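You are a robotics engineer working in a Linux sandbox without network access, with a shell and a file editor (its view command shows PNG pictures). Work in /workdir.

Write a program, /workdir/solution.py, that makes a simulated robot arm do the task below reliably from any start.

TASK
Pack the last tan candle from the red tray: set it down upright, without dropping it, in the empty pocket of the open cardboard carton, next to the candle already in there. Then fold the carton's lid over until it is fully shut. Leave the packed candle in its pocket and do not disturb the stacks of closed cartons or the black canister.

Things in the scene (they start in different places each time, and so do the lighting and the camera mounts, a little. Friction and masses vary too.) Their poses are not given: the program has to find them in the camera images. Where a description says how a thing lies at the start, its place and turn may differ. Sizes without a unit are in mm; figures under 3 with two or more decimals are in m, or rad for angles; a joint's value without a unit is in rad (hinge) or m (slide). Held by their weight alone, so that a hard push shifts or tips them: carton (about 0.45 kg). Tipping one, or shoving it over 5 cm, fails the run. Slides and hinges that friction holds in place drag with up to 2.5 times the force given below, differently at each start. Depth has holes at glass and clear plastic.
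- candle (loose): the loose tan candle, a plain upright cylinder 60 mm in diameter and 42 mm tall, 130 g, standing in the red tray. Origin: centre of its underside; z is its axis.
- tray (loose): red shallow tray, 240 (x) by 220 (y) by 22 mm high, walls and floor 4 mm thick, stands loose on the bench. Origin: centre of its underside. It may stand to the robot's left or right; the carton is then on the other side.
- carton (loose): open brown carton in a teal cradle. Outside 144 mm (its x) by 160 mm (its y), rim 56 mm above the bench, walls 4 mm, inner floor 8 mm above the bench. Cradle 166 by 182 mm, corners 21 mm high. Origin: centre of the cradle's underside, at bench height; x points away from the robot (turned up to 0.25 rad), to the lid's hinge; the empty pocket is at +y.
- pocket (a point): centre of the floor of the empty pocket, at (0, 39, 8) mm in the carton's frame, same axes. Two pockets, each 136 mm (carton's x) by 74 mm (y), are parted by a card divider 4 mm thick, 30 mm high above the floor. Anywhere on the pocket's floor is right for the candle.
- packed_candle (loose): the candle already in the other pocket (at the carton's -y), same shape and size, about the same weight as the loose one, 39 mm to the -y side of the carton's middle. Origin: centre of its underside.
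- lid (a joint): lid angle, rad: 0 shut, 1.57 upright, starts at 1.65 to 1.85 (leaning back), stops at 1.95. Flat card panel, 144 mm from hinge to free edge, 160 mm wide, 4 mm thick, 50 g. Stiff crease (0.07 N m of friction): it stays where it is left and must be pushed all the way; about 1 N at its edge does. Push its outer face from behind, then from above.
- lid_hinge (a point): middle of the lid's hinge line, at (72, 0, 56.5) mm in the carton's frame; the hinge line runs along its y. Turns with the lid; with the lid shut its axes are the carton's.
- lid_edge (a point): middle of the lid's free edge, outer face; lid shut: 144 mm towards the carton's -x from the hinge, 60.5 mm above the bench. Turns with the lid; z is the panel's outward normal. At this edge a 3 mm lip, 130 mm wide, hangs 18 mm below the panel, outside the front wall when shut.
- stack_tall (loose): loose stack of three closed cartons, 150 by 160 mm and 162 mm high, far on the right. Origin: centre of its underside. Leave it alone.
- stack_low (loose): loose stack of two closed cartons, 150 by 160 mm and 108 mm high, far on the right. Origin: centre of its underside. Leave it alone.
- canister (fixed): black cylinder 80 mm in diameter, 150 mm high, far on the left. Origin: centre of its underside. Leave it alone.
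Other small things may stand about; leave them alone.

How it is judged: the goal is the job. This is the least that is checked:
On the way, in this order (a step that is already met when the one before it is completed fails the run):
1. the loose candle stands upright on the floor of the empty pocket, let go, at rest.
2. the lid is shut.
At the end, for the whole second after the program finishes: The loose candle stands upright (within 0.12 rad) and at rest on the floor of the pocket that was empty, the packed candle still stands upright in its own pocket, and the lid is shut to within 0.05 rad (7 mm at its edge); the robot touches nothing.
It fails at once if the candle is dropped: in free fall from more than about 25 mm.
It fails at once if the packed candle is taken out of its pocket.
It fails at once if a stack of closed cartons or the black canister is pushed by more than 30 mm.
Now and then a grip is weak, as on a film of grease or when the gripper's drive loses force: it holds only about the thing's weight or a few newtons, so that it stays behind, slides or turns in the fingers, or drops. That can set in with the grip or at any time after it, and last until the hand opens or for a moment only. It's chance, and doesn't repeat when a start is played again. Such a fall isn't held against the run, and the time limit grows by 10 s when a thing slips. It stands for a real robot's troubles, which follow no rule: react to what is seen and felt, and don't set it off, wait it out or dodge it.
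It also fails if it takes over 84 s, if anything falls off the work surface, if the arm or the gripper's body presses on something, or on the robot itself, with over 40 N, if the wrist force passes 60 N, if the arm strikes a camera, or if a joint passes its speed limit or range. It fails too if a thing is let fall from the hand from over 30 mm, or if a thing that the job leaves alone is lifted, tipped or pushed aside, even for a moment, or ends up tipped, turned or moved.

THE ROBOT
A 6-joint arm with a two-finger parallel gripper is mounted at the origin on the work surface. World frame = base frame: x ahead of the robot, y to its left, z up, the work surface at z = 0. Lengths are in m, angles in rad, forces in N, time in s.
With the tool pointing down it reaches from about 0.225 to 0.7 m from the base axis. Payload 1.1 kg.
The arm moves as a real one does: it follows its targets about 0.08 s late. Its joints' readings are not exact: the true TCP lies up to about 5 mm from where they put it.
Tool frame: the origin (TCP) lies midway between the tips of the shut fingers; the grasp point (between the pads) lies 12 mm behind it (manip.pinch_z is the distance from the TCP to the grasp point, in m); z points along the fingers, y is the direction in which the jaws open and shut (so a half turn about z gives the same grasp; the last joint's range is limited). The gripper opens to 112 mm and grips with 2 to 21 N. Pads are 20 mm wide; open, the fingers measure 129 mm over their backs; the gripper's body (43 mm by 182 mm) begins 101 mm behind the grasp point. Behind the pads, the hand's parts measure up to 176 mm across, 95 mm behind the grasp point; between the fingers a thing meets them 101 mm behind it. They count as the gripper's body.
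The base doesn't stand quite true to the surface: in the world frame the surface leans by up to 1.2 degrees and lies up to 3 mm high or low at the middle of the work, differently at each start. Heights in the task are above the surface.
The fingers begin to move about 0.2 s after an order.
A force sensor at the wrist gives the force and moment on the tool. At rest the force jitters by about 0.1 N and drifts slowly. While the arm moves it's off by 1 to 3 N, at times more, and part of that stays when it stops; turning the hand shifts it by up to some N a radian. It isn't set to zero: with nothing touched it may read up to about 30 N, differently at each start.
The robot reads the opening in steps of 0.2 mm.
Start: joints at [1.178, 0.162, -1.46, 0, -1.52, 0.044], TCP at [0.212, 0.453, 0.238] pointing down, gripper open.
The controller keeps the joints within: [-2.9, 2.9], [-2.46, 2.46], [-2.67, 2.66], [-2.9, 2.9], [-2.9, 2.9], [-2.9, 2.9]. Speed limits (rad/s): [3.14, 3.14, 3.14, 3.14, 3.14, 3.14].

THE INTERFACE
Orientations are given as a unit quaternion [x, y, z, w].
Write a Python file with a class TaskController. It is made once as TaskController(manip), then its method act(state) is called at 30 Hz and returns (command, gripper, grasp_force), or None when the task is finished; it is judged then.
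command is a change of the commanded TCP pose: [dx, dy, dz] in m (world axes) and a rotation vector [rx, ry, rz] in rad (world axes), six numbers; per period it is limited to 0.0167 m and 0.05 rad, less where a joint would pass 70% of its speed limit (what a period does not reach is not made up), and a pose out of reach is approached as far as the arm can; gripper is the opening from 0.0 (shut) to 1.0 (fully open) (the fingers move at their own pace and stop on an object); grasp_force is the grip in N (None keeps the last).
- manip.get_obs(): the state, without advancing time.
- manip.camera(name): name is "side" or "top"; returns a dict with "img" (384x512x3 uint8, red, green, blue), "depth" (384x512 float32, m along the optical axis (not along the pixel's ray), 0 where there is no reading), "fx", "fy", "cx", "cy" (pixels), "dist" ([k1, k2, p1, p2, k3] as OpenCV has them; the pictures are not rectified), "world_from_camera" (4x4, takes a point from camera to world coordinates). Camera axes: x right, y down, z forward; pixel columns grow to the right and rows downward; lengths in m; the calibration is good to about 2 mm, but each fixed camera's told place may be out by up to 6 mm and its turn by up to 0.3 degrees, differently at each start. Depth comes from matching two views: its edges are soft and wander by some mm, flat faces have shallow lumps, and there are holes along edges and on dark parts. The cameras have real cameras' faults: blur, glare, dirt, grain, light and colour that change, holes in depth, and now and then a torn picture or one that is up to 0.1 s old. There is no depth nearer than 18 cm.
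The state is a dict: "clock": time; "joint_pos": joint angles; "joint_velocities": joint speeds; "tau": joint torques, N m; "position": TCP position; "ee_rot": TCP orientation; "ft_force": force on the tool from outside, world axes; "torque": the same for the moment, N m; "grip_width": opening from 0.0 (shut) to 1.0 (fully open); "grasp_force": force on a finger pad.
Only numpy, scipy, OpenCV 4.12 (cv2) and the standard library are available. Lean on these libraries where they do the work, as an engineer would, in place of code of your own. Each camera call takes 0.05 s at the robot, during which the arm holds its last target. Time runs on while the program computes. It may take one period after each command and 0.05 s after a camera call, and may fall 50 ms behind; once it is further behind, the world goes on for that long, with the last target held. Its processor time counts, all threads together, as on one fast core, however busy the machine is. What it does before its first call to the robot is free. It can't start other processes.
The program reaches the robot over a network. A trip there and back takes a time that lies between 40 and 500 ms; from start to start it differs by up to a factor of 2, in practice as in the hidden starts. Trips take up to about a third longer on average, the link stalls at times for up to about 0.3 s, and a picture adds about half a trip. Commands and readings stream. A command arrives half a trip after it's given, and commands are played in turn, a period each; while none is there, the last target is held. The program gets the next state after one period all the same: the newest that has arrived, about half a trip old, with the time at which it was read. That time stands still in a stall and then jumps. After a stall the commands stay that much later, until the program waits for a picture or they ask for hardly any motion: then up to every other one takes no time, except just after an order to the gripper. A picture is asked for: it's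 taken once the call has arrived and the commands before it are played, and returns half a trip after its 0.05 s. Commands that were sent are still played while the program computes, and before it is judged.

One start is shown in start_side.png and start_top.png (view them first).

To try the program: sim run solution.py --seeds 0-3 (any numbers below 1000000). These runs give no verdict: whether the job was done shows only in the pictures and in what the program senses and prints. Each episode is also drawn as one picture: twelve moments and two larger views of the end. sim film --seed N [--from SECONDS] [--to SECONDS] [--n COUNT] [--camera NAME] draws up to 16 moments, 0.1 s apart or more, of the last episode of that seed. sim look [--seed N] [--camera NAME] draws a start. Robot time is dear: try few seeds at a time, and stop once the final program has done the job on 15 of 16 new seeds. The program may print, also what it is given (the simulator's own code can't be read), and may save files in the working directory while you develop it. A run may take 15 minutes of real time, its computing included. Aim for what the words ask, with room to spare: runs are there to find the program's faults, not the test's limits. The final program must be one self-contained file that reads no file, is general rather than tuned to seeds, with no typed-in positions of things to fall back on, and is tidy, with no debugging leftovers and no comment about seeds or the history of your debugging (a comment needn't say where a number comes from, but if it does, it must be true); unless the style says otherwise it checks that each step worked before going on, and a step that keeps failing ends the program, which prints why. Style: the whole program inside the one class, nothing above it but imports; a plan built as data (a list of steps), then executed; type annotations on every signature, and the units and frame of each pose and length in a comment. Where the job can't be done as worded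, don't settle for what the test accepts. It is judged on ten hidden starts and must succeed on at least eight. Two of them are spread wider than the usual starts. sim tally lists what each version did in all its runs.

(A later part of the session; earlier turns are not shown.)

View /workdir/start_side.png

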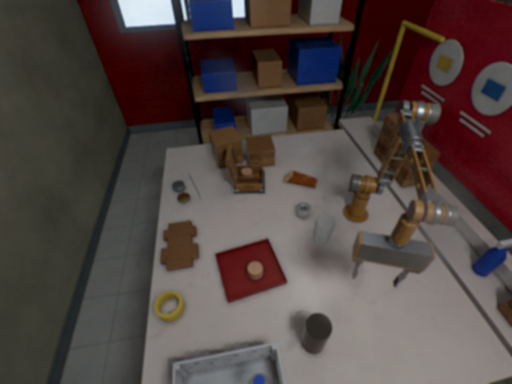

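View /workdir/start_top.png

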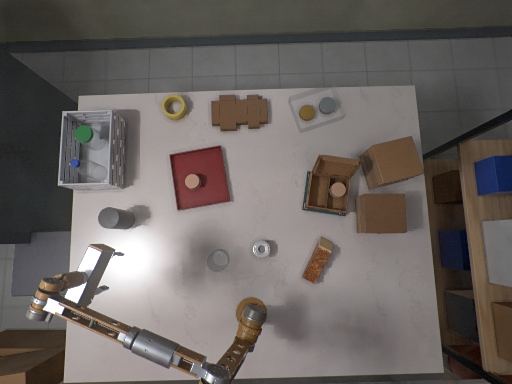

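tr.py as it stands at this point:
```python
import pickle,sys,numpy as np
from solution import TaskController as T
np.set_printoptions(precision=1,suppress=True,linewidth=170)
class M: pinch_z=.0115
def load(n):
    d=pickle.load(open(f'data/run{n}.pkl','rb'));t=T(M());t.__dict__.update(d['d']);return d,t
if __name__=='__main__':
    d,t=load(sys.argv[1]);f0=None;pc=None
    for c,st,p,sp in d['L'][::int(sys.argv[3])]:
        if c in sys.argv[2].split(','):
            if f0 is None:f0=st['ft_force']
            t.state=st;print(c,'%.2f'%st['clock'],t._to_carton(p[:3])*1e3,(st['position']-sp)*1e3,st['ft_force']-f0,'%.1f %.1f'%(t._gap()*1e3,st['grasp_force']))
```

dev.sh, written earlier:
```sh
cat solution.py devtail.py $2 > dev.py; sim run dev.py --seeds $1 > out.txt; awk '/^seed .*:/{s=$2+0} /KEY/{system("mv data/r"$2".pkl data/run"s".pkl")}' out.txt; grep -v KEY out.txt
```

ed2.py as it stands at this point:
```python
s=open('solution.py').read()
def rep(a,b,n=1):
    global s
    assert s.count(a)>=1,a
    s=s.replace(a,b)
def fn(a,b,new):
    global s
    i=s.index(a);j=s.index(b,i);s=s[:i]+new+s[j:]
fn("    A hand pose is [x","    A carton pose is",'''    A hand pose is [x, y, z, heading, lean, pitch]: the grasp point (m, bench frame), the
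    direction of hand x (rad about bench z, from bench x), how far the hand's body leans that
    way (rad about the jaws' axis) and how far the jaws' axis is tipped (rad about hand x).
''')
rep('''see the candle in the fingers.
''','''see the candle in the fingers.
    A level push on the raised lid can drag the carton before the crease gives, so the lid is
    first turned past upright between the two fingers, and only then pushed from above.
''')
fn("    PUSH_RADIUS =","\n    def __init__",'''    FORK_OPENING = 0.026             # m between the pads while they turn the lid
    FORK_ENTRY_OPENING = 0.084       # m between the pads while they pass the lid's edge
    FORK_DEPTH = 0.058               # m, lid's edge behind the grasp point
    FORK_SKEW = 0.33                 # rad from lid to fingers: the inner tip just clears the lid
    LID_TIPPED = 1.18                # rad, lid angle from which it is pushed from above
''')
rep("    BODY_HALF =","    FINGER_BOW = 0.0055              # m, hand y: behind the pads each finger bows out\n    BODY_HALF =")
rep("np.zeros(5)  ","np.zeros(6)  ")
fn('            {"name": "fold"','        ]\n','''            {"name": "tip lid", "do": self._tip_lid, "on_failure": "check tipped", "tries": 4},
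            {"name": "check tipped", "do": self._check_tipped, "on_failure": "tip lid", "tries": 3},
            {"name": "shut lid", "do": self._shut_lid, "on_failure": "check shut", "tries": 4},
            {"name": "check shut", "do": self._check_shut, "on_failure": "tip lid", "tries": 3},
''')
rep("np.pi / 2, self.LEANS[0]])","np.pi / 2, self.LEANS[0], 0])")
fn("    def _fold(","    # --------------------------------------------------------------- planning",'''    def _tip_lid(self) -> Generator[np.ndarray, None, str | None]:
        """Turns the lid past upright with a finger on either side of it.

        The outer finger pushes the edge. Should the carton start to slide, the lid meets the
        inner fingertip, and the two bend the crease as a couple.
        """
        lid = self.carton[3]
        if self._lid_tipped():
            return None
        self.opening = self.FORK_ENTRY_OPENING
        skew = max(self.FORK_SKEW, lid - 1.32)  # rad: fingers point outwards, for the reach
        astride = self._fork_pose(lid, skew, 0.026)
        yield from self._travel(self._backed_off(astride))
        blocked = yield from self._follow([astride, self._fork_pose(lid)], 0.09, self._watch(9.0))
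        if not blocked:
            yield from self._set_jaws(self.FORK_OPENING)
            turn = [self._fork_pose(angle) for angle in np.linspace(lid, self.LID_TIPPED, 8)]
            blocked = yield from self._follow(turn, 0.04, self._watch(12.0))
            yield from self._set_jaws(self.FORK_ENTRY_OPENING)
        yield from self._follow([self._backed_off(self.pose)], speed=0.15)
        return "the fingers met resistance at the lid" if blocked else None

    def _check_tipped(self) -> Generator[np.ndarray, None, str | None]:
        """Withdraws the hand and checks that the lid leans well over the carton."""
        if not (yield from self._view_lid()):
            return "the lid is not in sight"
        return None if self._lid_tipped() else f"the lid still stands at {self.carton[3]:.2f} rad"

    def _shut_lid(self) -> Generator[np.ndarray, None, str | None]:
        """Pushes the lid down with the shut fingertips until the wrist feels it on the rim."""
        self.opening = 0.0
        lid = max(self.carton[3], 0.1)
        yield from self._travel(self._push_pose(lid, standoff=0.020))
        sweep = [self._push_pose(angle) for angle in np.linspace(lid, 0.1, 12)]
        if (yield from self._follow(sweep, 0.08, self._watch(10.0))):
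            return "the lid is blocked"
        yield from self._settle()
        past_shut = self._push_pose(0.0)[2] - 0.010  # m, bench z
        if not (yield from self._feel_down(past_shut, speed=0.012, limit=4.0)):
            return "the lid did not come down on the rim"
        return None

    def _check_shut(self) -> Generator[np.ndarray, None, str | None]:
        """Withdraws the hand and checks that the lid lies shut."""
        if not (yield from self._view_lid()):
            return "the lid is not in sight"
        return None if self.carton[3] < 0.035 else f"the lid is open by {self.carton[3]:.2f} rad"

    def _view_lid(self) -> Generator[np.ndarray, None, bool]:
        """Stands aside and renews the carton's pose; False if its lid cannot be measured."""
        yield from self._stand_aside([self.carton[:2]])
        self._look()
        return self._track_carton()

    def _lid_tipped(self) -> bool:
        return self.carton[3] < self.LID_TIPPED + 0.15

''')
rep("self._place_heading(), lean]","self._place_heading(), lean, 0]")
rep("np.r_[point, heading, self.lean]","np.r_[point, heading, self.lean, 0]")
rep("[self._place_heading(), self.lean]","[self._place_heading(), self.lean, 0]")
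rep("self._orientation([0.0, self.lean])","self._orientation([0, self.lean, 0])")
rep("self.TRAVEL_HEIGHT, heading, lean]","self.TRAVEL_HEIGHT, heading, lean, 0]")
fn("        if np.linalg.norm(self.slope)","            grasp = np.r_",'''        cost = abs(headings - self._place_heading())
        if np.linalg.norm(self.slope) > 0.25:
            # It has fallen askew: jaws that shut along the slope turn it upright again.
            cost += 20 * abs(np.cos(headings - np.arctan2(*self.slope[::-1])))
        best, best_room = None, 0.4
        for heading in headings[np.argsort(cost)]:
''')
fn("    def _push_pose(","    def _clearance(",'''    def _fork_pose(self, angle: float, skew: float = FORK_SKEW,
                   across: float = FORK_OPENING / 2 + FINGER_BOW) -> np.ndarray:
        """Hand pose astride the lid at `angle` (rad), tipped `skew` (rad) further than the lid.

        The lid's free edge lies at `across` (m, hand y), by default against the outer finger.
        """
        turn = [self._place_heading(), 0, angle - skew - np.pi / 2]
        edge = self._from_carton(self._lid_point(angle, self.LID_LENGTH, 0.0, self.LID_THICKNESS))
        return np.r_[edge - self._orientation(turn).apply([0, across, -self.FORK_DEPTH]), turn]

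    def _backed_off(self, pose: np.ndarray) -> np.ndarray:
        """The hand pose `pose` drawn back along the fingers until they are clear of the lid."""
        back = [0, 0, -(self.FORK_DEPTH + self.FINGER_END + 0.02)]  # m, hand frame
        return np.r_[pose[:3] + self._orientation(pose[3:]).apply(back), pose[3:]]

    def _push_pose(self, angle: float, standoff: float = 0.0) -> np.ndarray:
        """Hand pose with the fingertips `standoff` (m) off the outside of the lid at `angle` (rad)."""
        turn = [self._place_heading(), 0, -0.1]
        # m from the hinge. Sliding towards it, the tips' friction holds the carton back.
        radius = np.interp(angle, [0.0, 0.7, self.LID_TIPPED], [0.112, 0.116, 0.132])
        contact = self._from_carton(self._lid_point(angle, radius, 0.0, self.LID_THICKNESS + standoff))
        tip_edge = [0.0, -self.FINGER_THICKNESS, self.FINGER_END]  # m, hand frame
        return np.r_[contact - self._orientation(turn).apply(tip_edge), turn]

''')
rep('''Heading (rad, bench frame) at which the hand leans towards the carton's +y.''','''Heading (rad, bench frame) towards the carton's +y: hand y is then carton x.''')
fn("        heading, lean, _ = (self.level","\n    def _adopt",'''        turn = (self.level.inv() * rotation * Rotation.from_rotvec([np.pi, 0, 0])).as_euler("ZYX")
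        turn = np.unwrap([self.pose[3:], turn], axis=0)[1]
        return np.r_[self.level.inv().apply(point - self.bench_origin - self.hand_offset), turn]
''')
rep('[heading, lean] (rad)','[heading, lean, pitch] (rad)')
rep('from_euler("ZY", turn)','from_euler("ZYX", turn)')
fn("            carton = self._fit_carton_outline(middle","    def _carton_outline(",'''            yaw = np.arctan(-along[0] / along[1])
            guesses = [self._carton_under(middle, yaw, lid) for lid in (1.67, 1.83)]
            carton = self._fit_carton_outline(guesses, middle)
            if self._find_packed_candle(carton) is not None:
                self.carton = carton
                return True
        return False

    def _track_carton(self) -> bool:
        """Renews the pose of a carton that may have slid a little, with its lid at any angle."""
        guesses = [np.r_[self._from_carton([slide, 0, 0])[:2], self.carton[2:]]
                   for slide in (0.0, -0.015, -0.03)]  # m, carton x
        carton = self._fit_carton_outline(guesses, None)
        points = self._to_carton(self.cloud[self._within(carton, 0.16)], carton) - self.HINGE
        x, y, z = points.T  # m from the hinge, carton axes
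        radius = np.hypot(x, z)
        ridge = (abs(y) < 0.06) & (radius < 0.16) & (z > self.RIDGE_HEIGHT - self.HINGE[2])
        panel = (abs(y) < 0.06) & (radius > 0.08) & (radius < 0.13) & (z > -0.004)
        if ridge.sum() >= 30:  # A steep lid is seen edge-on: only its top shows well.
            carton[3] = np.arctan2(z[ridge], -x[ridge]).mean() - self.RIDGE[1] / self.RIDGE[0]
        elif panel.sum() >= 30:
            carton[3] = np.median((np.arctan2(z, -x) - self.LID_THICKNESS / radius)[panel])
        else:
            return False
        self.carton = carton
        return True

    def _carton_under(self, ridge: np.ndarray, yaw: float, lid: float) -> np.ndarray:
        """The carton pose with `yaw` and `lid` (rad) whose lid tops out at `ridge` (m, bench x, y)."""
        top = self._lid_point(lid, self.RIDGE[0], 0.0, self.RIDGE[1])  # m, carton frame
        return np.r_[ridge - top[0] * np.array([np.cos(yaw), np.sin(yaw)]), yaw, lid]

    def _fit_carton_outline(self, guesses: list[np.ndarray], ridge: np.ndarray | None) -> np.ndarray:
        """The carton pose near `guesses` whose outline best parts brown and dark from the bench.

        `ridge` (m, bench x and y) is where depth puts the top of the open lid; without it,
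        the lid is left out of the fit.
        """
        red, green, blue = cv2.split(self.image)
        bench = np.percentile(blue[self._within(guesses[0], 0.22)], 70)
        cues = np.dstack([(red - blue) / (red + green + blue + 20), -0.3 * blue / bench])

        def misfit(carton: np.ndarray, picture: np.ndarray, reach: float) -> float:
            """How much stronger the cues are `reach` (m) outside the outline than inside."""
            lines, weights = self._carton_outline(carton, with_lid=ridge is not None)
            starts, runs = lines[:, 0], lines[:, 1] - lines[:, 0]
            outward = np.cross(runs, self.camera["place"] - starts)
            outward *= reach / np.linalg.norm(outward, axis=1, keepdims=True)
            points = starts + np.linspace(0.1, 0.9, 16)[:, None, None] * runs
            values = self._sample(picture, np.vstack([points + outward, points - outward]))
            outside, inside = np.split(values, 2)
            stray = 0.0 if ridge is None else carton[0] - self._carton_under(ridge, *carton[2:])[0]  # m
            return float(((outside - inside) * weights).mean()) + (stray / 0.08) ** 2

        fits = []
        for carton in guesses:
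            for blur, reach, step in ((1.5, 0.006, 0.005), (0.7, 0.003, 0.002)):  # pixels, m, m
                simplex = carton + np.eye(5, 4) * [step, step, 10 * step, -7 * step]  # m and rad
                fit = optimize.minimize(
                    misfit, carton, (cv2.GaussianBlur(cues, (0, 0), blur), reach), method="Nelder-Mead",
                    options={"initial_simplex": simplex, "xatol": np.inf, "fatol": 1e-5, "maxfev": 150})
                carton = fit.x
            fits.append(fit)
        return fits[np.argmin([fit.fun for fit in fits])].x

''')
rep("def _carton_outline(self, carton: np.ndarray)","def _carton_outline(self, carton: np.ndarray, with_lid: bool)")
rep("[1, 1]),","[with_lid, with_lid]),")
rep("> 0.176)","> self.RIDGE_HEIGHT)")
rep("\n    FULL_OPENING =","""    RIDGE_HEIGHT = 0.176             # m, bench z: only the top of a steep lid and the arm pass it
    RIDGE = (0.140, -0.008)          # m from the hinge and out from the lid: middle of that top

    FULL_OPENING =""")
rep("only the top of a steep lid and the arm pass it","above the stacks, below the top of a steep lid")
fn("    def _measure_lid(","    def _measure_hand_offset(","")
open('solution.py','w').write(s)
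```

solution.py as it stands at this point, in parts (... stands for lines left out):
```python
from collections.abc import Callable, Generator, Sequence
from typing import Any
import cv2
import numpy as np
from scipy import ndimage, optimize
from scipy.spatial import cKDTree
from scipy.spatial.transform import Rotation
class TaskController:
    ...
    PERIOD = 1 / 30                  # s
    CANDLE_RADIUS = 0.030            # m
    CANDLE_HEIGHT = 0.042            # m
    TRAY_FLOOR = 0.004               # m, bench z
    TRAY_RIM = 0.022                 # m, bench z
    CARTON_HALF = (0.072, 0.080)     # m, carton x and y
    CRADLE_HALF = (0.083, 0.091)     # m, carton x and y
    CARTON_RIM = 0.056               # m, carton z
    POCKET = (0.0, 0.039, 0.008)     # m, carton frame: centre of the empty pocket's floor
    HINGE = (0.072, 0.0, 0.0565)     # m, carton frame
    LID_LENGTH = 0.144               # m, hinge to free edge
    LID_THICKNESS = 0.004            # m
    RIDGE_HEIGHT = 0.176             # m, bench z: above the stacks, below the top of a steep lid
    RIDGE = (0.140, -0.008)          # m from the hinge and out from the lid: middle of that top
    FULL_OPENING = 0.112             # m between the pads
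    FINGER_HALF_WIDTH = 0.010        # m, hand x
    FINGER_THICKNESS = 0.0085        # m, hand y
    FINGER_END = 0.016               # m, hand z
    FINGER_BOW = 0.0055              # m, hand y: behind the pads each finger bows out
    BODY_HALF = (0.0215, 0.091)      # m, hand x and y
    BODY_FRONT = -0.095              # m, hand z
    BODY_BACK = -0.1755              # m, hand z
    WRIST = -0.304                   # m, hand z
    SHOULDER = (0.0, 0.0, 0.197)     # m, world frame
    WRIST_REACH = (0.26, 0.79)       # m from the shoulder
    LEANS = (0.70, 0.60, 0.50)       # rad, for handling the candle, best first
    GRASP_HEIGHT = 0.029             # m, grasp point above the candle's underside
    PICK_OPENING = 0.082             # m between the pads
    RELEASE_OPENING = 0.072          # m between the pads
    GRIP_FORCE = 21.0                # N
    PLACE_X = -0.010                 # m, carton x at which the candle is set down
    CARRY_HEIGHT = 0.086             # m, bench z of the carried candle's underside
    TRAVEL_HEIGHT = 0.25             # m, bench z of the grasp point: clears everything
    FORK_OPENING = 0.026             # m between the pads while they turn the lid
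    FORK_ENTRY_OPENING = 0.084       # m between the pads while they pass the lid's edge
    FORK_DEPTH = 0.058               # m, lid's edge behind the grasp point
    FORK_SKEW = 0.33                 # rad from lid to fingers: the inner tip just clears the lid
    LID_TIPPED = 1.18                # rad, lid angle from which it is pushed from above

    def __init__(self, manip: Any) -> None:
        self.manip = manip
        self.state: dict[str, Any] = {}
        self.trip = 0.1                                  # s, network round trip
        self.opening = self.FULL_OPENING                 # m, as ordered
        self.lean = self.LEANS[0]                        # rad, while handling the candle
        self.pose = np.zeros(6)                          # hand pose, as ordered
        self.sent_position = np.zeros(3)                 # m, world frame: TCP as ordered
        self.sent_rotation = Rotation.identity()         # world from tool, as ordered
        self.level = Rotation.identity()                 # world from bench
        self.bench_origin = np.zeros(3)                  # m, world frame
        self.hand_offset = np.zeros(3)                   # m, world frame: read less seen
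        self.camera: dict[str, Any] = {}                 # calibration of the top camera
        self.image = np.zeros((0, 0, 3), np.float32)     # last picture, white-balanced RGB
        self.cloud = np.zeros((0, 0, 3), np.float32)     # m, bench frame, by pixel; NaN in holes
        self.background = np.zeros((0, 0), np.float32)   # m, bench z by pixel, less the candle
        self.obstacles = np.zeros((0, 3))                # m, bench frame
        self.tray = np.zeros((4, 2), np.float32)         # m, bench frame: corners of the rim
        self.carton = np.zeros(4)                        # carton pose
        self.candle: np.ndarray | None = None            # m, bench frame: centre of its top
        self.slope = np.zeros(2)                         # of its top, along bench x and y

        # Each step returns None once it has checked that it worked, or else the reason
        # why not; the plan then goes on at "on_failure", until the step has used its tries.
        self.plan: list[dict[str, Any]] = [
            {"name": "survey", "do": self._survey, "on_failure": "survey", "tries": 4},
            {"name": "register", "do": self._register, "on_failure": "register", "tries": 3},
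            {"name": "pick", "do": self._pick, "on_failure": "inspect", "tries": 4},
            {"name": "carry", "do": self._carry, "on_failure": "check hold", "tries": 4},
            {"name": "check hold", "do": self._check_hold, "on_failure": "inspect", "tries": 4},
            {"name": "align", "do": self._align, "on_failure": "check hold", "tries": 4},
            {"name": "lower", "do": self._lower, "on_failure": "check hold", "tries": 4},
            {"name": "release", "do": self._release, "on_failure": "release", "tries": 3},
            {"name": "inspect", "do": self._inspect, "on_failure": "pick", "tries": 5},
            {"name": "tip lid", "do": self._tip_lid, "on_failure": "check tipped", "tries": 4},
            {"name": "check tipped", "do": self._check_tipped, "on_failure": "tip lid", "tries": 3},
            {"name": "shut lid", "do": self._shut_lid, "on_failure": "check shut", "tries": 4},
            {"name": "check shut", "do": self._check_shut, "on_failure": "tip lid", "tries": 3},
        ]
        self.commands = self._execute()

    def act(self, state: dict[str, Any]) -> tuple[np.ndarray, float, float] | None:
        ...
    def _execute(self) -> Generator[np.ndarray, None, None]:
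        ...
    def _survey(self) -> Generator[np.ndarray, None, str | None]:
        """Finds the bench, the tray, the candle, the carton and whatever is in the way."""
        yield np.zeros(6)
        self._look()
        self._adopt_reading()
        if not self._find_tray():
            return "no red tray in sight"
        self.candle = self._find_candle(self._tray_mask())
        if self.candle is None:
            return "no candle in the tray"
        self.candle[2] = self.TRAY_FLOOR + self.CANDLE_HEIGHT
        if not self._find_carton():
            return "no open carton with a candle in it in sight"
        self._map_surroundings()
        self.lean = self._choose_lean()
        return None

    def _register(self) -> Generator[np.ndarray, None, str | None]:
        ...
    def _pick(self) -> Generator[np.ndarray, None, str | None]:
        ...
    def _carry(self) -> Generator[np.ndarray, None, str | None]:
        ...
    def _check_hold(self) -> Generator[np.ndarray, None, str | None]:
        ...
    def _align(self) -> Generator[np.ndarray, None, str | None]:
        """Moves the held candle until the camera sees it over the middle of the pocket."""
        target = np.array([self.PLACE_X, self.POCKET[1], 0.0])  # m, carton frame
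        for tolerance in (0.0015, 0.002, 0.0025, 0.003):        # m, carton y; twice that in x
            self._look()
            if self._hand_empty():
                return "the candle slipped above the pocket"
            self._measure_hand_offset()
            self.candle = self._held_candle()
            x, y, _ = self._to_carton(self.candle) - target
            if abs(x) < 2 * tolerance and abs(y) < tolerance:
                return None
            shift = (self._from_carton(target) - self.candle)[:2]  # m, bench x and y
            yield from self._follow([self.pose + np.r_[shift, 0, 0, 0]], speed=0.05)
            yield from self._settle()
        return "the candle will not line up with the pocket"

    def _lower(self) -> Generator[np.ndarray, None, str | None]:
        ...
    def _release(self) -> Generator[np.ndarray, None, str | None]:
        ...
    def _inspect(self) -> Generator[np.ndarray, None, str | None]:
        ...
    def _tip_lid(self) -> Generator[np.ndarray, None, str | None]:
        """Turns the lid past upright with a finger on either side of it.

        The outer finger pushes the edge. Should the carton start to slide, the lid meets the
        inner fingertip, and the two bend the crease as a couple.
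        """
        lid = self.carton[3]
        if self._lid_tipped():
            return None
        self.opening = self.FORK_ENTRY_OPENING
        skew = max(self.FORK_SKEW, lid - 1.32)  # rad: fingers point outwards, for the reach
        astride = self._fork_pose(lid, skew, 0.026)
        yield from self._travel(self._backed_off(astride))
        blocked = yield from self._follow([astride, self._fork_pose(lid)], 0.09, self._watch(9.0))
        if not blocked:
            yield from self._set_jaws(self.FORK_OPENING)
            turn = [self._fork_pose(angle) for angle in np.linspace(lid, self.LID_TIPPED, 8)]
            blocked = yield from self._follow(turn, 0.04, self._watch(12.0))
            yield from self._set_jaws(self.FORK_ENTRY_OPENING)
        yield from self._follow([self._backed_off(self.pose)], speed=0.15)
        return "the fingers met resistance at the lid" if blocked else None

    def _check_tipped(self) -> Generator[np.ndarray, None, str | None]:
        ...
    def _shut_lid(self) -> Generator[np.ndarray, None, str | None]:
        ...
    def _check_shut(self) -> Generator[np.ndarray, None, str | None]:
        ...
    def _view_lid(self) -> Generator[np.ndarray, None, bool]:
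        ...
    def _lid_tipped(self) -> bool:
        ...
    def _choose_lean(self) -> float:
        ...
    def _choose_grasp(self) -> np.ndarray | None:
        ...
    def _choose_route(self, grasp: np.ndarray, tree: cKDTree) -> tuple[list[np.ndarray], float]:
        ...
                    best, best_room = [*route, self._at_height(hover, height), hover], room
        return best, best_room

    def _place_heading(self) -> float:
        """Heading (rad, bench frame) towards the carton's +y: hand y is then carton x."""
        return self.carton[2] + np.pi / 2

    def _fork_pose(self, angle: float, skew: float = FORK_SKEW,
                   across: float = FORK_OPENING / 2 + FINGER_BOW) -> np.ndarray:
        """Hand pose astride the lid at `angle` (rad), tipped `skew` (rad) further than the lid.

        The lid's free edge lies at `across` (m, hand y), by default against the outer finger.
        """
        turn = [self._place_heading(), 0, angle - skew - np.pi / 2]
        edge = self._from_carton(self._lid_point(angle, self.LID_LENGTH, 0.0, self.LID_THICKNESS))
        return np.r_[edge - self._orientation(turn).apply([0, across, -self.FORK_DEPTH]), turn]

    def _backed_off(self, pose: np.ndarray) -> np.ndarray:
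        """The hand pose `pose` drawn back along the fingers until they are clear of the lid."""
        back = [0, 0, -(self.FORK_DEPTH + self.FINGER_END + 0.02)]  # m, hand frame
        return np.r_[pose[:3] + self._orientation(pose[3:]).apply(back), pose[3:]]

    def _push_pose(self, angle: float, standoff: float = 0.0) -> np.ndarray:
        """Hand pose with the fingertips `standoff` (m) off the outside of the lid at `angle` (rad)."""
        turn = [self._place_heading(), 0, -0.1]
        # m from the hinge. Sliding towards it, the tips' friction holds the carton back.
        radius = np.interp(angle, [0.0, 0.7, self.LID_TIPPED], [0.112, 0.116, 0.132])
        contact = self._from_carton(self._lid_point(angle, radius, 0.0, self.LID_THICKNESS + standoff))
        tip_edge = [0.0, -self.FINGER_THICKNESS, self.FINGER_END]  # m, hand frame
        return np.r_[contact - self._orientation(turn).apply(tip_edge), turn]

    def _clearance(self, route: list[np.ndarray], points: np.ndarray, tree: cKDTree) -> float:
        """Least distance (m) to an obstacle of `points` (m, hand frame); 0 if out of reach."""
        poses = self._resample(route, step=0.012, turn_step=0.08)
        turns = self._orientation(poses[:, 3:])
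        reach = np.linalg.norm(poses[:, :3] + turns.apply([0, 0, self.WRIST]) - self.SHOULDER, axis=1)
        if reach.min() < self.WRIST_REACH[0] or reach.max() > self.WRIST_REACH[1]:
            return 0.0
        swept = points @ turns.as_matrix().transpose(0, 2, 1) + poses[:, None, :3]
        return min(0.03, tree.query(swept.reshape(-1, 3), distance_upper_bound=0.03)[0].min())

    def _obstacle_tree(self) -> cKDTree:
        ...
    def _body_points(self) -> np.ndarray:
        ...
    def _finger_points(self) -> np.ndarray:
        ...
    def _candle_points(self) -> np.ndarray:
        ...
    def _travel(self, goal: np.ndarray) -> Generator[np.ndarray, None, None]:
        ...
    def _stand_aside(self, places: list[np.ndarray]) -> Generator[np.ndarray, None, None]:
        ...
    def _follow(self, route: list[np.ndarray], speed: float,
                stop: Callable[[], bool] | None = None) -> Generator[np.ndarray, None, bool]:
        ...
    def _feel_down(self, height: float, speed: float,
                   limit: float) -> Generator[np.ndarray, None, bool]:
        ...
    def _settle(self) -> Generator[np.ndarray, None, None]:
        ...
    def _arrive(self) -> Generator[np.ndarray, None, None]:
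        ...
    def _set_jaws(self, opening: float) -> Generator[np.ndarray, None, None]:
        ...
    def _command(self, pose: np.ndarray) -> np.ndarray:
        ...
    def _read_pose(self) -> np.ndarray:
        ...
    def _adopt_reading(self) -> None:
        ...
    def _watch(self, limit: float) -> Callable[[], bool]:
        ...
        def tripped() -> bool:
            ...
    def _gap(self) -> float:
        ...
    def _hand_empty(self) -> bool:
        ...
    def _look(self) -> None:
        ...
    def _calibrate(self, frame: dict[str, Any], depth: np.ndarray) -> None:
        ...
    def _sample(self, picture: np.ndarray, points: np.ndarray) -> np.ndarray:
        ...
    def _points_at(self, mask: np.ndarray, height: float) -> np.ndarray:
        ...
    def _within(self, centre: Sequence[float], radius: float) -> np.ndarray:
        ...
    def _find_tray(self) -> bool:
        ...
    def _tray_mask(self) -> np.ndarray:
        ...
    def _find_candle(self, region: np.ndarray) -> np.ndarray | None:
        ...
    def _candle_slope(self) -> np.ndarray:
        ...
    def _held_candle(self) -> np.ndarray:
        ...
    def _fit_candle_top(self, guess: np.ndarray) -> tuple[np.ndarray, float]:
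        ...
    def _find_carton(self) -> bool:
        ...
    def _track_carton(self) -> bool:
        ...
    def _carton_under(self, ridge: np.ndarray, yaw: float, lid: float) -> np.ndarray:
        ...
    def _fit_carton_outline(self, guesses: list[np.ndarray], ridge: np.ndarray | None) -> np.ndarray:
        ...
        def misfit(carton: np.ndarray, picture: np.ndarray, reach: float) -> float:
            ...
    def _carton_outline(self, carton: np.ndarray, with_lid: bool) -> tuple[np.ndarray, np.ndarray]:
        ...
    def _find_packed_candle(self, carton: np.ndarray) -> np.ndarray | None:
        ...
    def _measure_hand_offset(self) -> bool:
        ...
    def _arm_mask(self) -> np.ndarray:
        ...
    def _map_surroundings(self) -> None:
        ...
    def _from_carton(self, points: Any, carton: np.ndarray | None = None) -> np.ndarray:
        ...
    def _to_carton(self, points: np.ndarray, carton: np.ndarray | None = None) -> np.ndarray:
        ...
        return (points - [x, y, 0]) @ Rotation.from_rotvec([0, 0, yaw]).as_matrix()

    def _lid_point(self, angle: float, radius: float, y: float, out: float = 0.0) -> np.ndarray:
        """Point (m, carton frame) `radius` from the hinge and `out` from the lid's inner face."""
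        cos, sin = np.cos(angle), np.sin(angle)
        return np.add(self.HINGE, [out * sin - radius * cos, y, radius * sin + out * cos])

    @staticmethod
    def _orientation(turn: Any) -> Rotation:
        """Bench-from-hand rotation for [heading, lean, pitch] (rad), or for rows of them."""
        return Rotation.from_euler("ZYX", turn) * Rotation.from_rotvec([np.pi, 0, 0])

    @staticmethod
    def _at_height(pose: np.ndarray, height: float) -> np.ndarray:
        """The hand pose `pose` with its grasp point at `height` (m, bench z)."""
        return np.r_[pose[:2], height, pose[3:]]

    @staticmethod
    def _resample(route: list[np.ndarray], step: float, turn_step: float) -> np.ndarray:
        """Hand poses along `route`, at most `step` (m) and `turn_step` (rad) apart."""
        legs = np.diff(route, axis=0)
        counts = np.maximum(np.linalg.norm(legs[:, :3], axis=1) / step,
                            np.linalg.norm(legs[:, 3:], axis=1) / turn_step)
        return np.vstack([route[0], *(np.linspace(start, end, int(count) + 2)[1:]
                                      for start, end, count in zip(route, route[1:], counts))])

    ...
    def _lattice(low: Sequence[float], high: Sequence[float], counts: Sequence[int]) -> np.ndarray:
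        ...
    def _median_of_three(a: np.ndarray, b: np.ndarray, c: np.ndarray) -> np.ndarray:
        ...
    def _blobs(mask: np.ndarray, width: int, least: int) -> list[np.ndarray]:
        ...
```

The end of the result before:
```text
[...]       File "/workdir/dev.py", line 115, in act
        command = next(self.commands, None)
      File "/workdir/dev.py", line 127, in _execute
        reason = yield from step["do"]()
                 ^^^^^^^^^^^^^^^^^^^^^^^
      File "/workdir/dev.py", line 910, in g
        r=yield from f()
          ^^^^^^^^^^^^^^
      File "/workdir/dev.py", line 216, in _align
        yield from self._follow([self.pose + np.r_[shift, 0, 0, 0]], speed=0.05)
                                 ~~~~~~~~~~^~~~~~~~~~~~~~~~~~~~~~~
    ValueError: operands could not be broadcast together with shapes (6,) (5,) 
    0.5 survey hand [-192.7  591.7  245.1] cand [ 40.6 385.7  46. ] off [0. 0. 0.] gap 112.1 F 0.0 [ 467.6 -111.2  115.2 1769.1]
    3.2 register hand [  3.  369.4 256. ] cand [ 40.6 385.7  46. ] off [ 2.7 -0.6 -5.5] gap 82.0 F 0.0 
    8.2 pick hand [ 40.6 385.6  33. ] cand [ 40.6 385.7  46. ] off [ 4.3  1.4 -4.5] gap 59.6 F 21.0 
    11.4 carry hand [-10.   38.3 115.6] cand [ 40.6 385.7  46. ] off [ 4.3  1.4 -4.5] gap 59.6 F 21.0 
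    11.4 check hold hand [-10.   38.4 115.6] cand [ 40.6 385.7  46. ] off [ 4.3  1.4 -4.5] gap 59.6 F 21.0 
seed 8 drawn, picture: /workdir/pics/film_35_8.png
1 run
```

```bash
cd /workdir; sed -i 's/self.pose + np.r_\[shift, 0, 0, 0\]/self.pose + np.r_[shift, np.zeros(4)]/' solution.py; sh dev.sh 8; python3 tr.py 8 "tip lid,shut lid" 6 | sed -n 12,90p
```

```text
seed 8: ran (43.32 s, 0.63 s of it while the program computed)
  peaks (forces smoothed over 0.04 s; joint_speed as a share of its limit): {'wrist_N': 7.58, 'joint_speed': 0.64}
  printed:
    0.5 survey hand [-192.7  591.7  245.1] cand [ 40.6 385.7  46. ] off [0. 0. 0.] gap 112.1 F 0.0 [ 467.6 -111.2  115.2 1769.1]
    3.2 register hand [  3.2 369.4 255.6] cand [ 40.6 385.7  46. ] off [ 2.5 -0.6 -5.1] gap 82.0 F 0.0 
    8.2 pick hand [ 40.5 385.6  33. ] cand [ 40.6 385.7  46. ] off [ 4.7  1.9 -4.4] gap 59.6 F 21.0 
    11.4 carry hand [-10.   38.3 115.6] cand [ 40.6 385.7  46. ] off [ 4.7  1.9 -4.4] gap 59.6 F 21.0 
    11.4 check hold hand [-10.   38.4 115.6] cand [ 40.6 385.7  46. ] off [ 4.7  1.9 -4.4] gap 59.6 F 21.0 
    13.1 align hand [ -9.3  38.8 115.7] cand [-10.2  39.9 125.5] off [ 3.7 -0.2 -5.4] gap 59.6 F 21.0 
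    17.0 lower hand [-8.8 38.8 38.4] cand [-10.2  39.9 125.5] off [ 3.7 -0.2 -5.4] gap 59.6 F 21.0 
    17.9 release hand [-10.1  38.9  38.1] cand [-10.2  39.9 125.5] off [ 3.7 -0.2 -5.4] gap 72.1 F 0.0 
    20.8 inspect hand [-13.1 253.9 250.4] cand [-11.8  38.9  49.8] off [ 3.7 -0.2 -5.4] gap 72.1 F 0.0 [ 468.7 -110.9  110.7 1762.9]
    29.5 tip lid hand [-14.5   1.1 203.7] cand [-11.8  38.9  49.8] off [ 3.7 -0.2 -5.4] gap 84.0 F 0.0 
    31.9 check tipped hand [-15.3 254.  250.3] cand [-15.2  38.2  49.8] off [ 3.7 -0.2 -5.4] gap 84.0 F 0.0 [ 472.3 -109.7  116.3 1185. ]
    38.8 shut lid hand [-30.5  -0.6  77. ] cand [-15.2  38.2  49.8] off [ 3.7 -0.2 -5.4] gap 0.4 F 2.4 
    41.8 check shut hand [ -0.8 257.4 250.3] cand [-6.9 39.8 49.8] off [ 3.7 -0.2 -5.4] gap 0.4 F 0.0 [ 465.3 -111.9  146.6   -0.1]
    Done: the candle is packed and the lid is shut.
seed 8 drawn, picture: /workdir/pics/film_36_8.png
1 run
tip lid 23.12 [ 75.   -2.  216.6] [-1.8 -0.1  8.7] [-0.5  0.1  0. ] 84.0 0.0
tip lid 23.32 [ 79.3  -2.2 199.9] [-3.4 -0.2 15.3] [-1.3 -1.4 -1.7] 84.0 0.0
tip lid 23.52 [ 83.7  -2.3 182.8] [-3.7 -0.2 15.1] [-0.1 -0.3 -1.5] 84.0 0.0
tip lid 23.73 [ 88.1  -2.5 165.8] [-3.7 -0.3 15.2] [-0.5  0.3 -0.8] 84.0 0.0
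tip lid 23.93 [ 92.4  -2.7 148.7] [-3.6 -0.3 15.3] [-0.4 -0.3 -1.7] 84.0 0.0
tip lid 24.12 [ 95.8  -2.8 137.1] [-2.4 -0.1 10. ] [-0.5 -1.1 -0.5] 84.0 0.0
tip lid 24.32 [ 96.5  -2.8 137. ] [-2.2  0.7 -2.5] [-1.1 -0.2 -0.5] 84.0 0.0
tip lid 24.52 [ 96.5  -2.8 137.1] [-1.1  1.1 -2.1] [ 0.2  0.1 -0.5] 84.0 0.0
tip lid 24.73 [ 96.5  -2.8 137.1] [-0.4  1.4 -0.6] [-0.3 -0.  -1. ] 84.0 0.0
tip lid 24.93 [ 96.5  -2.8 137.1] [ 0.  1. -0.] [-0.2 -0.1 -0.7] 64.0 0.0
tip lid 25.12 [ 96.5  -2.8 137.1] [0.1 0.6 0.1] [-0.  0. -1.] 37.1 0.0
tip lid 25.32 [ 96.5  -2.8 137.1] [0.  0.  0.2] [ 0.2  0.2 -0.8] 26.2 0.0
tip lid 25.52 [ 96.5  -2.8 137.1] [-0.1 -0.7  0.2] [-0.2  0.4 -0.9] 25.9 0.0
tip lid 25.73 [ 95.4  -2.8 137.3] [ 0.9 -0.6 -0. ] [-0.3  0.  -0.8] 25.9 0.0
tip lid 25.93 [ 89.7  -2.6 138.5] [ 6.2 -0.3 -0.7] [ 0.4 -0.1 -0.8] 25.9 1.3
tip lid 26.12 [ 82.9  -2.3 139.4] [ 6.9 -0.2 -0.1] [ 0.2  0.8 -1.6] 25.9 1.0
tip lid 26.32 [ 75.9  -2.1 139.7] [ 6.9 -0.2  0.9] [ 0.3  0.3 -1.2] 25.9 1.1
tip lid 26.52 [ 69.   -1.8 139.5] [ 7.1 -0.4  1.9] [ 0.8  0.5 -0.3] 25.9 1.1
tip lid 26.73 [ 62.2  -1.6 138.6] [ 7.3 -0.5  2.8] [ 0.6 -0.1  0.5] 25.9 1.2
tip lid 26.93 [ 55.4  -1.3 137.2] [ 7.4 -0.7  3.8] [-0.4 -0.2  0.3] 25.9 1.3
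tip lid 27.12 [ 49.8  -1.1 135.7] [ 6.3 -1.4  4.3] [ 1.5 -0.3  0.7] 25.9 0.9
tip lid 27.32 [ 48.7  -1.1 135.4] [ 2.8 -2.2  3.8] [ 0.9 -0.1 -0.2] 25.9 0.7
tip lid 27.52 [ 48.7  -1.1 135.4] [ 2.  -2.   3.5] [ 0.1 -1.4  1.2] 25.9 1.0
tip lid 27.73 [ 48.7  -1.1 135.4] [-0.6 -0.2  0. ] [-1.3  0.2 -1.7] 33.4 0.0
tip lid 27.93 [ 48.7  -1.1 135.4] [-1.2  0.3 -0.8] [-0.7 -0.1 -0.6] 59.3 0.0
tip lid 28.12 [ 48.7  -1.1 135.4] [-1.1  0.6 -0.8] [-0.6 -0.  -1. ] 82.4 0.0
tip lid 28.32 [ 48.7  -1.1 135.4] [-1.1  0.7 -0.8] [-0.4 -0.1 -1. ] 84.0 0.0
tip lid 28.52 [ 48.3  -1.1 135.9] [-0.6  0.8 -1.3] [-0.5 -0.1 -1. ] 84.0 0.0
tip lid 28.73 [ 38.5  -0.7 147. ] [  8.1   2.4 -12.5] [-0.4 -0.3 -1.7] 84.0 0.0
tip lid 28.93 [ 19.3  -0.  168.8] [ 16.6   4.2 -20.8] [ 0.7  0.  -0.4] 84.0 0.0
tip lid 29.12 [ -0.1   0.7 191. ] [ 18.8   4.3 -22.1] [-1.   0.4 -0.9] 84.0 0.0
tip lid 29.32 [-12.3   1.1 204.9] [ 11.9   3.3 -13.6] [ 0.2  0.8 -2.2] 84.0 0.0
shut lid 32.14 [ -0.5 255.  250. ] [-0.   0.4  0.3] [-0.1  0.4 -0.3] 84.0 0.0
shut lid 32.34 [  3.7 236.9 250. ] [-6.2 16.4  0.4] [ 0.5  1.  -0.1] 84.0 0.0
shut lid 32.54 [ 14.2 191.4 250. ] [-13.6  39.2   0.9] [ 0.   2.1 -1.5] 62.9 0.0
shut lid 32.74 [ 25.3 143.5 250. ] [-14.3  40.3   1.3] [ 0.7 -2.2  1.6] 36.0 0.0
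shut lid 32.94 [ 36.4  95.5 250. ] [-16.2  39.4  -0.8] [ 0.8 -1.9 -0.9] 9.2 0.0
shut lid 33.14 [ 47.5  47.6 250. ] [-18.6  39.1   0.4] [-0.4  0.6 -0. ] 0.4 0.0
shut lid 33.34 [ 56.7   7.8 242.2] [-15.6  31.7   8.1] [-1.   1.1 -0.5] 0.4 0.0
shut lid 33.54 [ 58.6  -0.4 212.4] [-5.   2.2 27.5] [-0.8 -0.7  0.2] 0.4 0.0
shut lid 33.74 [ 58.6  -0.4 204.6] [-1.  -3.   8.2] [-0.1 -0.3 -1.3] 0.4 0.0
shut lid 33.94 [ 58.6  -0.4 204.6] [-0.2 -1.8  1.5] [-0.1 -0.  -0.9] 0.4 0.0
shut lid 34.14 [ 58.3  -0.4 204.5] [ 0.4 -0.4  1.1] [-0.  -0.2 -0.7] 0.4 0.0
shut lid 34.34 [ 51.3  -0.2 201.6] [6.8 0.9 2.6] [ 0.3 -0.2 -0.7] 0.4 0.0
shut lid 34.54 [ 38.1   0.2 195.1] [11.9  3.2  4.4] [-0.3  0.3 -0.7] 0.4 0.0
shut lid 34.74 [ 25.9   0.6 185.6] [11.1  3.6  8.3] [-1.   0.4  0.1] 0.4 0.0
shut lid 34.94 [ 15.5   0.9 174.5] [11.7  2.  11.5] [0.4 0.2 0. ] 0.4 0.7
shut lid 35.14 [  6.7   1.2 162.6] [ 8.6  0.8 11.4] [-0.4 -0.2 -0.8] 0.4 0.7
shut lid 35.34 [ -0.9   1.4 150.5] [ 6.9  0.5 11.1] [-1.7  0.5  2. ] 0.4 0.7
shut lid 35.54 [ -8.4   1.7 139.1] [ 4.8  0.1 10.2] [ 0.6 -0.1  1.5] 0.4 0.7
shut lid 35.74 [-14.9   1.9 127.1] [ 4.6 -0.4 10.6] [-0.4 -0.2  1. ] 0.4 0.7
shut lid 35.94 [-19.9   2.  114.6] [ 3.9 -0.3 11.2] [ 0.4 -1.   0.7] 0.4 0.7
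shut lid 36.14 [-23.4   2.1 101.7] [ 2.9  0.1 12.1] [-1.1 -1.8  0. ] 0.4 0.7
shut lid 36.34 [-25.2   2.2  90.8] [ 1.6  0.3 10.7] [-0.9 -0.1  1.1] 0.4 0.7
shut lid 36.54 [-25.5   2.2  88.5] [-0.1  0.2  2.2] [-1.1 -0.9  0.3] 0.4 0.7
shut lid 36.74 [-25.5   2.2  88.5] [-0.2  0.2  0.3] [-1.2 -0.4  0.8] 0.4 0.6
shut lid 36.94 [-25.5   2.2  88.5] [-0.1  0.2  0.2] [-1.3 -0.5  0.9] 0.4 0.6
shut lid 37.14 [-25.5   2.2  87.6] [-0.   0.3  1.1] [-1.1 -0.4  0.8] 0.4 0.6
shut lid 37.34 [-25.5   2.2  85.3] [0.3 0.2 2.5] [-1.2  0.2  0.8] 0.4 0.7
shut lid 37.54 [-25.5   2.2  83. ] [0.  0.2 2.4] [-1.8  0.1  1.1] 0.4 0.7
shut lid 37.74 [-25.5   2.2  80.6] [0.  0.2 2.3] [-1.4  0.1  0.3] 0.4 0.7
shut lid 37.94 [-25.5   2.2  78.3] [0.  0.2 2.4] [-1.6 -0.1  0.4] 0.4 0.7
shut lid 38.14 [-25.5   2.2  75.9] [0.  0.2 2.4] [-0.9 -0.3  0.8] 0.4 0.7
shut lid 38.34 [-25.5   2.2  73.6] [ 0.9 -0.   3.5] [-1.7  0.4  3.5] 0.4 2.1
shut lid 38.54 [-25.5   2.2  76.9] [ 2.4 -0.4 -0. ] [-1.5  0.2  6.4] 0.4 3.6
shut lid 38.74 [-25.5   2.2  76.9] [ 2.3 -0.4  0. ] [ 0.1 -0.1  4. ] 0.4 2.4
```

```bash
cd /workdir; cat > kin.py <<'E'
from tr import *
from scipy.spatial.transform import Rotation as R
import cv2,itertools
np.set_printoptions(precision=2)
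OF=np.array([[0,0,.0987],[0,.0048,.0987],[0,.0048,.3835],[0,.0048,.2192],[0,-.0182,.2192],[0,-.0182,.1576],[0,0,.1576-.0115]])
AX=np.array([[0,0,1],[0,1,0],[0,-1,0],[0,0,1],[0,-1,0],[0,0,1.]])
def fk(q):
    r=np.eye(3);p=np.zeros(3);P=[];A=[]
    for i in range(6):
        p=p+r@OF[i];P.append(p);A.append(r@AX[i]);r=r@cv2.Rodrigues(AX[i]*q[i])[0]
    p=p+r@OF[6];A=np.array(A)
    return p,r@np.diag([-1,-1,1.]),np.vstack([np.cross(A,p-np.array(P)).T,A.T])
def track(q,poses):
    Q=[];Rs=T._orientation(poses[:,3:]).as_matrix()
    for po,Rt in zip(poses,Rs):
        for k in range(2):
            p,r,J=fk(q);e=np.r_[po[:3]-p,cv2.Rodrigues(Rt@r.T)[0].ravel()];q=q+np.linalg.solve(J.T@J+1e-6*np.eye(6),J.T@e)
        Q.append(q)
    return np.array(Q)
if __name__=='__main__':
  t=T(M());res=[]
  for x,y,yaw in itertools.product((.35,.42,.5,.56,.62),(-.31,-.2,-.1,.1,.2,.31),(-.28,0,.28)):
    t.carton=np.array([x,y,yaw,1.87]);lid=1.87
    a=t._fork_pose(lid,max(t.FORK_SKEW,lid-1.32),.026);b=t._backed_off(a)
    q=np.array([1.178,0.162,-1.46,0,-1.52,0.044]);cur=np.array([.212,.453,.25,1.134,0,0]);out=[];AQ=[]
    end=t._fork_pose(t.LID_TIPPED);bo=t._backed_off(end);be=np.arctan2(y,x)+.55
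    for route,v in(([t._at_height(b,.25),b],.25),([a,t._fork_pose(lid)],.09),([t._fork_pose(k) for k in np.linspace(lid,t.LID_TIPPED,8)],float(sys.argv[1])),([bo],float(sys.argv[2])),([t._at_height(bo,.25),np.r_[.45*np.cos(be),.45*np.sin(be),.25,np.clip(bo[3],be-1,be+2),.35,0]],.25)):
        Q=track(q,t._resample([cur,*route],v/30,.03));q=Q[-1];cur=route[-1];out.append(abs(np.diff(Q,axis=0)).max()*30);AQ.append(Q)
    AQ=np.vstack(AQ);res.append(np.r_[x,y,yaw,out,AQ[:,2].min(),AQ[:,2].max(),abs(AQ[:,3]).max(),AQ[:,4].max(),abs(AQ[:,5]).max()])
  res=np.array(res);print('x y yaw | speeds x5 | j3min j3max j4 j5max j6');print(res[(res[:,3:8].max(1)>1.9)|(res[:,8]<-2.6)|(res[:,9]>-.35)]);print(res.max(0))
E
python3 kin.py .04 .15
```

```text
x y yaw | speeds x5 | j3min j3max j4 j5max j6
[[ 0.35 -0.31 -0.28  0.86  0.97  1.05  0.42  2.08 -2.17 -1.46  0.71 -0.61  2.67]
 [ 0.35 -0.31  0.    0.96  0.83  0.85  0.39  1.91 -2.07 -1.46  0.82 -0.85  3.03]
 [ 0.35 -0.2  -0.28  0.82  1.    0.85  0.5   2.76 -2.37 -1.46  0.43 -0.5   2.19]
 [ 0.35 -0.2   0.    0.96  0.88  0.98  0.49  2.33 -2.29 -1.46  0.74 -0.73  2.79]
 [ 0.35 -0.2   0.28  1.1   0.74  0.81  0.44  2.1  -2.2  -1.46  0.82 -0.94  3.13]
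 [ 0.35 -0.1  -0.28  0.79  1.    0.47  0.57  2.17 -2.51 -1.46  0.37 -0.47  1.52]
 [ 0.35 -0.1   0.    0.95  0.94  0.86  0.56  2.98 -2.44 -1.46  0.47 -0.58  2.28]
 [ 0.35 -0.1   0.28  1.14  0.82  0.95  0.54  2.5  -2.36 -1.46  0.75 -0.81  2.84]
 [ 0.35  0.1   0.28  1.23  1.    0.47  0.57  2.2  -2.51 -1.46  0.37 -0.47  1.52]
 [ 0.42 -0.2  -0.28  0.72  1.09  0.71  0.46  2.28 -2.26 -1.46  0.32 -0.4   1.99]
 [ 0.42 -0.2   0.    0.85  0.97  1.05  0.42  2.09 -2.17 -1.46  0.71 -0.61  2.67]
 [ 0.42 -0.2   0.28  0.98  0.83  0.85  0.39  1.91 -2.07 -1.46  0.82 -0.85  3.03]
 [ 0.42 -0.1   0.    0.82  1.03  0.89  0.48  2.58 -2.31 -1.46  0.44 -0.47  2.19]
 [ 0.42 -0.1   0.28  0.99  0.91  1.    0.46  2.22 -2.22 -1.46  0.75 -0.7   2.78]
 [ 0.42  0.1   0.28  1.04  1.07  0.59  0.5   2.09 -2.36 -1.46  0.34 -0.38  1.57]
 [ 0.5  -0.1   0.    0.74  1.12  0.86  0.43  2.04 -2.16 -1.33  0.39 -0.41  2.1 ]
 [ 0.62 -0.31 -0.28  1.31  4.72  3.74  0.35  1.02 -1.73 -0.14  0.32 -0.46  1.99]
 [ 0.62 -0.31  0.    1.36  2.91  2.06  0.31  0.99 -1.72 -0.3   0.62 -0.65  2.53]
 [ 0.62  0.31  0.    0.96  2.96  2.08  0.31  0.77 -1.7  -0.3   0.74 -0.59  1.13]
 [ 0.62  0.31  0.28  1.01  4.74  3.75  0.35  0.82 -1.76 -0.14  0.44 -0.42  1.38]]
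[ 0.62  0.31  0.28  1.4   4.74  3.75  0.61  2.98 -1.56 -0.14  0.91 -0.33  3.27]
```

```bash
cd /workdir; cat ed0.py - > ed3.py <<'E'
fn("    FORK_OPENING =","    FORK_ENTRY","")
fn("    FORK_SKEW =","    LID_TIPPED","    FORK_SLACK = 0.002               # m from the inner fingertip to the lid while it turns\n")
fn("        skew = max(self.FORK_SKEW","            blocked = yield from self._follow(turn",'''        # rad from the lid to the fingers; they point further outwards to reach a distant lid.
        skew = np.interp(np.linalg.norm(self.carton[:2]), [0.61, 0.70], [0.33, 0.52])
        gap = self._fork_gap(skew)
        outer = gap / 2 + self.FINGER_BOW  # m from the grasp point to the outer finger
        turn = [self._fork_pose(angle, skew, outer) for angle in np.linspace(lid, self.LID_TIPPED, 8)]
        astride = self._fork_pose(lid, max(skew, lid - 1.32), 0.026)
        yield from self._travel(self._backed_off(astride))
        blocked = yield from self._follow([astride, turn[0]], 0.09, self._watch(9.0))
        if not blocked:
            yield from self._set_jaws(gap)
''')
rep("self._follow(turn, 0.04,","self._follow(turn, 0.035,")
fn("    def _fork_pose(","    def _backed_off(",'''    def _lid_pose(self, point: np.ndarray, pitch: float, across: float, along: float) -> np.ndarray:
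        """Hand pose for work on the lid: jaws along carton x, fingers `pitch` (rad) towards +x.

        `point` (m, carton frame) lies `across` (m) from the grasp point towards the outer
        finger and `along` (m) towards the fingertips.
        """
        # Of the two ways round, take the one that keeps the last joint within its range.
        way = 1 if self.carton[2] - np.arctan2(self.carton[1], self.carton[0]) < 0.45 else -1
        turn = [self.carton[2] + way * np.pi / 2, 0, -way * pitch]
        return np.r_[self._from_carton(point) - self._orientation(turn).apply([0, way * across, along]), turn]

    def _fork_pose(self, angle: float, skew: float, across: float) -> np.ndarray:
        """Hand pose astride the lid at `angle` (rad), tipped `skew` (rad) further than the lid.

        The lid's free edge lies `across` (m) from the hand's middle towards the outer finger.
        """
        edge = self._lid_point(angle, self.LID_LENGTH, 0.0, self.LID_THICKNESS)  # m, carton frame
        return self._lid_pose(edge, np.pi / 2 - angle + skew, across, -self.FORK_DEPTH)

    def _fork_gap(self, skew: float) -> float:
        """Opening (m) at which the inner fingertip just clears a lid that lies at `skew` (rad)."""
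        span = (self.FORK_DEPTH + self.FINGER_END) * np.sin(skew) + self.LID_THICKNESS + self.FORK_SLACK
        return span / np.cos(skew) - self.FINGER_BOW

''')
rep('''        way = 1 if self.carton[2] - np.arctan2(self.carton[1], self.carton[0]) < 0.45 else -1
''','''        way = self.way_round
''')
rep('''        # Of the two ways round, take the one that keeps the last joint within its range.
''','')
rep('''        self.lean = self._choose_lean()
''','''        self.lean = self._choose_lean()
        # At a carton turned well to the left, the last joint needs the hand the other way round.
        self.way_round = 1 if self.carton[2] - np.arctan2(self.carton[1], self.carton[0]) < 0.45 else -1
''')
rep("        self.pose = np.zeros(6) ","        self.way_round = 1                               # sign of hand y along carton x, at the lid\n        self.pose = np.zeros(6) ")
rep("        turn = [self._place_heading(), 0, -0.1]\n","")
fn("        contact = self._from_carton(self._lid_point(angle, radius","\n    def _clearance",'''        contact = self._lid_point(angle, radius, 0.0, self.LID_THICKNESS + standoff)  # m, carton frame
        return self._lid_pose(contact, 0.1, -self.FINGER_THICKNESS, self.FINGER_END)
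''')
rep("towards the carton's +y: hand y is then carton x.","at which the hand leans towards the carton's +y.")
fn("    @staticmethod\n    def _resample","        return np.vstack([route[0]",'''    def _wrist(self, poses: np.ndarray) -> np.ndarray:
        """Centre of the wrist (m, bench frame) for rows of hand poses."""
        return poses[:, :3] + self._orientation(poses[:, 3:]).apply([0, 0, self.WRIST])

    def _resample(self, route: list[np.ndarray], step: float, turn_step: float) -> np.ndarray:
        """Hand poses along `route`, at most `step` (m) and `turn_step` (rad) apart.

        The wrist moves no further between two of them than such a turn alone would take it.
        """
        legs, wrist_legs = np.diff(route, axis=0), np.diff(self._wrist(np.array(route)), axis=0)
        counts = np.linalg.norm([legs[:, :3] / step, legs[:, 3:] / turn_step,
                                 wrist_legs / (turn_step * self.WRIST)], axis=2).max(axis=0)
''')
rep("poses[:, :3] + turns.apply([0, 0, self.WRIST]) - self.SHOULDER","self._wrist(poses) - self.SHOULDER")
open('solution.py','w').write(s)
E
python3 ed3.py; cat > kin2.py <<'E'
from kin import *
class K(T):
    def _look(s):pass
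    def _adopt_reading(s):pass
    def _find_tray(s):return True
    def _tray_mask(s):return None
    def _find_candle(s,r): return s.candle if s.cur=='survey' else s._from_carton([-.01,.039,.05])
    def _find_carton(s):return True
    def _map_surroundings(s): s.obstacles=np.array([[2,2,2.]])
    def _measure_hand_offset(s):return True
    def _candle_slope(s):return np.zeros(2)
    def _held_candle(s):return s.pose[:3]+[0,0,.013]
    def _settle(s): yield from ()
    def _read_pose(s):return s.pose
    def _set_jaws(s,o): s.opening=o; yield from ()
    def _gap(s):return max(s.opening,.06)
    def _track_carton(s): s.carton[3]=1.18 if s.cur=='check tipped' else 0;return True
    def _command(s,p): s.pose=p;s.P.append(p);s.N.append(s.cur);s.state['clock']+=1/30
rng=np.random.default_rng(0);A=[]
for n in range(250):
    sg=rng.choice([-1,1]);t=K(M());t.P=[];t.N=[];t.state=dict(clock=0,ft_force=np.zeros(3),grasp_force=21)
    t.carton=np.array([rng.uniform(.34,.63),sg*rng.uniform(.08,.32),rng.uniform(-.28,.28),rng.uniform(1.65,1.87)])
    while 1:
        t.candle=np.array([rng.uniform(.28,.7),-sg*rng.uniform(.06,.38),.046])
        if np.linalg.norm(t.candle[:2])<.74 and abs(t.candle[1]-t.carton[1])>.22:break
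    c0=t.candle.copy();k0=t.carton.copy();a=rng.uniform(-.8,.8);o=R.from_rotvec([0,0,a]).apply([rng.uniform(-.07,.07),rng.uniform(-.06,.06),0])
    t.tray=cv2.boxPoints((tuple((t.candle+o)[:2]),(.236,.216),np.degrees(a)));t.pose=np.array([.212,.453,.25,1.134,0,0])
    for st in t.plan:
        t.cur=st['name'];g=st['do']()
        try:
            while 1:next(g)
        except StopIteration as e:
            if e.value and t.cur!='shut lid':print(c0,k0,e.value);break
    Q=track(np.array([1.178,0.162,-1.46,0,-1.52,0.044]),np.array(t.P));V=abs(Q[6:]-Q[:-6]).max(1)*5
    r=np.r_[V.max(),Q[:,2].min(),Q[:,2].max(),abs(Q[:,3]).max(),Q[:,4].max(),abs(Q[:,5]).max(),t.state['clock']];A.append(r)
    if r[0]>2 or r[1]<-2.58 or r[2]>-.35 or r[5]>2.8: print(c0,k0,r,t.N[V.argmax()],t.N[abs(Q[:,5]).argmax()])
print(np.max(A,0),np.min(A,0))
E
OMP_NUM_THREADS=1 python3 kin2.py
```

```text
[ 0.54 -0.36  0.05] [ 0.4   0.31 -0.08  1.67] [ 8.9  -1.88  2.19  1.68 -1.26  2.82 43.1 ] pick carry
[0.59 0.36 0.05] [ 0.55 -0.25  0.24  1.68] [ 1.13 -1.94 -0.19  0.98 -0.78  1.77 39.93] pick pick
[ 0.44 -0.3   0.05] [ 0.58  0.32 -0.08  1.69] there is no room for the hand around the candle
[ 0.68 -0.12  0.05] [ 0.39  0.24 -0.08  1.72] [1503.56 -107.22    3.4    66.45   12.59  166.53   41.13] pick pick
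[ 0.55 -0.17  0.05] [0.63 0.28 0.16 1.85] [ 1.78 -1.97 -0.31  1.24 -0.29  1.42 36.27] tip lid pick
[ 0.48 -0.21  0.05] [0.62 0.24 0.02 1.84] [ 1.39 -1.95 -0.32  1.11 -0.39  1.39 36.  ] inspect pick
[ 0.48 -0.16  0.05] [ 0.56  0.28 -0.2   1.81] [ 5.45 -1.77  1.71  0.92 -1.25  1.32 35.7 ] inspect register
[ 0.32 -0.35  0.05] [ 0.63  0.3  -0.12  1.83] there is no room for the hand around the candle
[ 0.63 -0.3   0.05] [ 0.5   0.25 -0.03  1.83] [1276.63   -1.81  255.1   123.73   -1.35  164.57   45.6 ] pick carry
[ 0.37 -0.28  0.05] [ 0.52  0.3  -0.25  1.77] [ 1.83 -2.11 -0.14  0.88 -0.82  1.56 36.43] inspect register
[ 0.65 -0.27  0.05] [ 0.43  0.09 -0.15  1.77] [125.57 -23.78   1.5   22.83   9.23  13.69  41.93] pick tip lid
[ 0.66 -0.19  0.05] [0.51 0.25 0.23 1.78] [19.22 -2.44  1.91  0.91 -0.38  1.43 41.67] pick pick
[0.68 0.07 0.05] [ 0.34 -0.26 -0.07  1.71] [ 5.08 -2.33  0.97  0.91 -0.75  1.77 40.43] pick pick
[1503.56   -1.72  255.1   123.73   12.59  166.53   45.6 ] [   0.61 -107.22   -1.46    0.6    -1.35    1.17    3.53]
```

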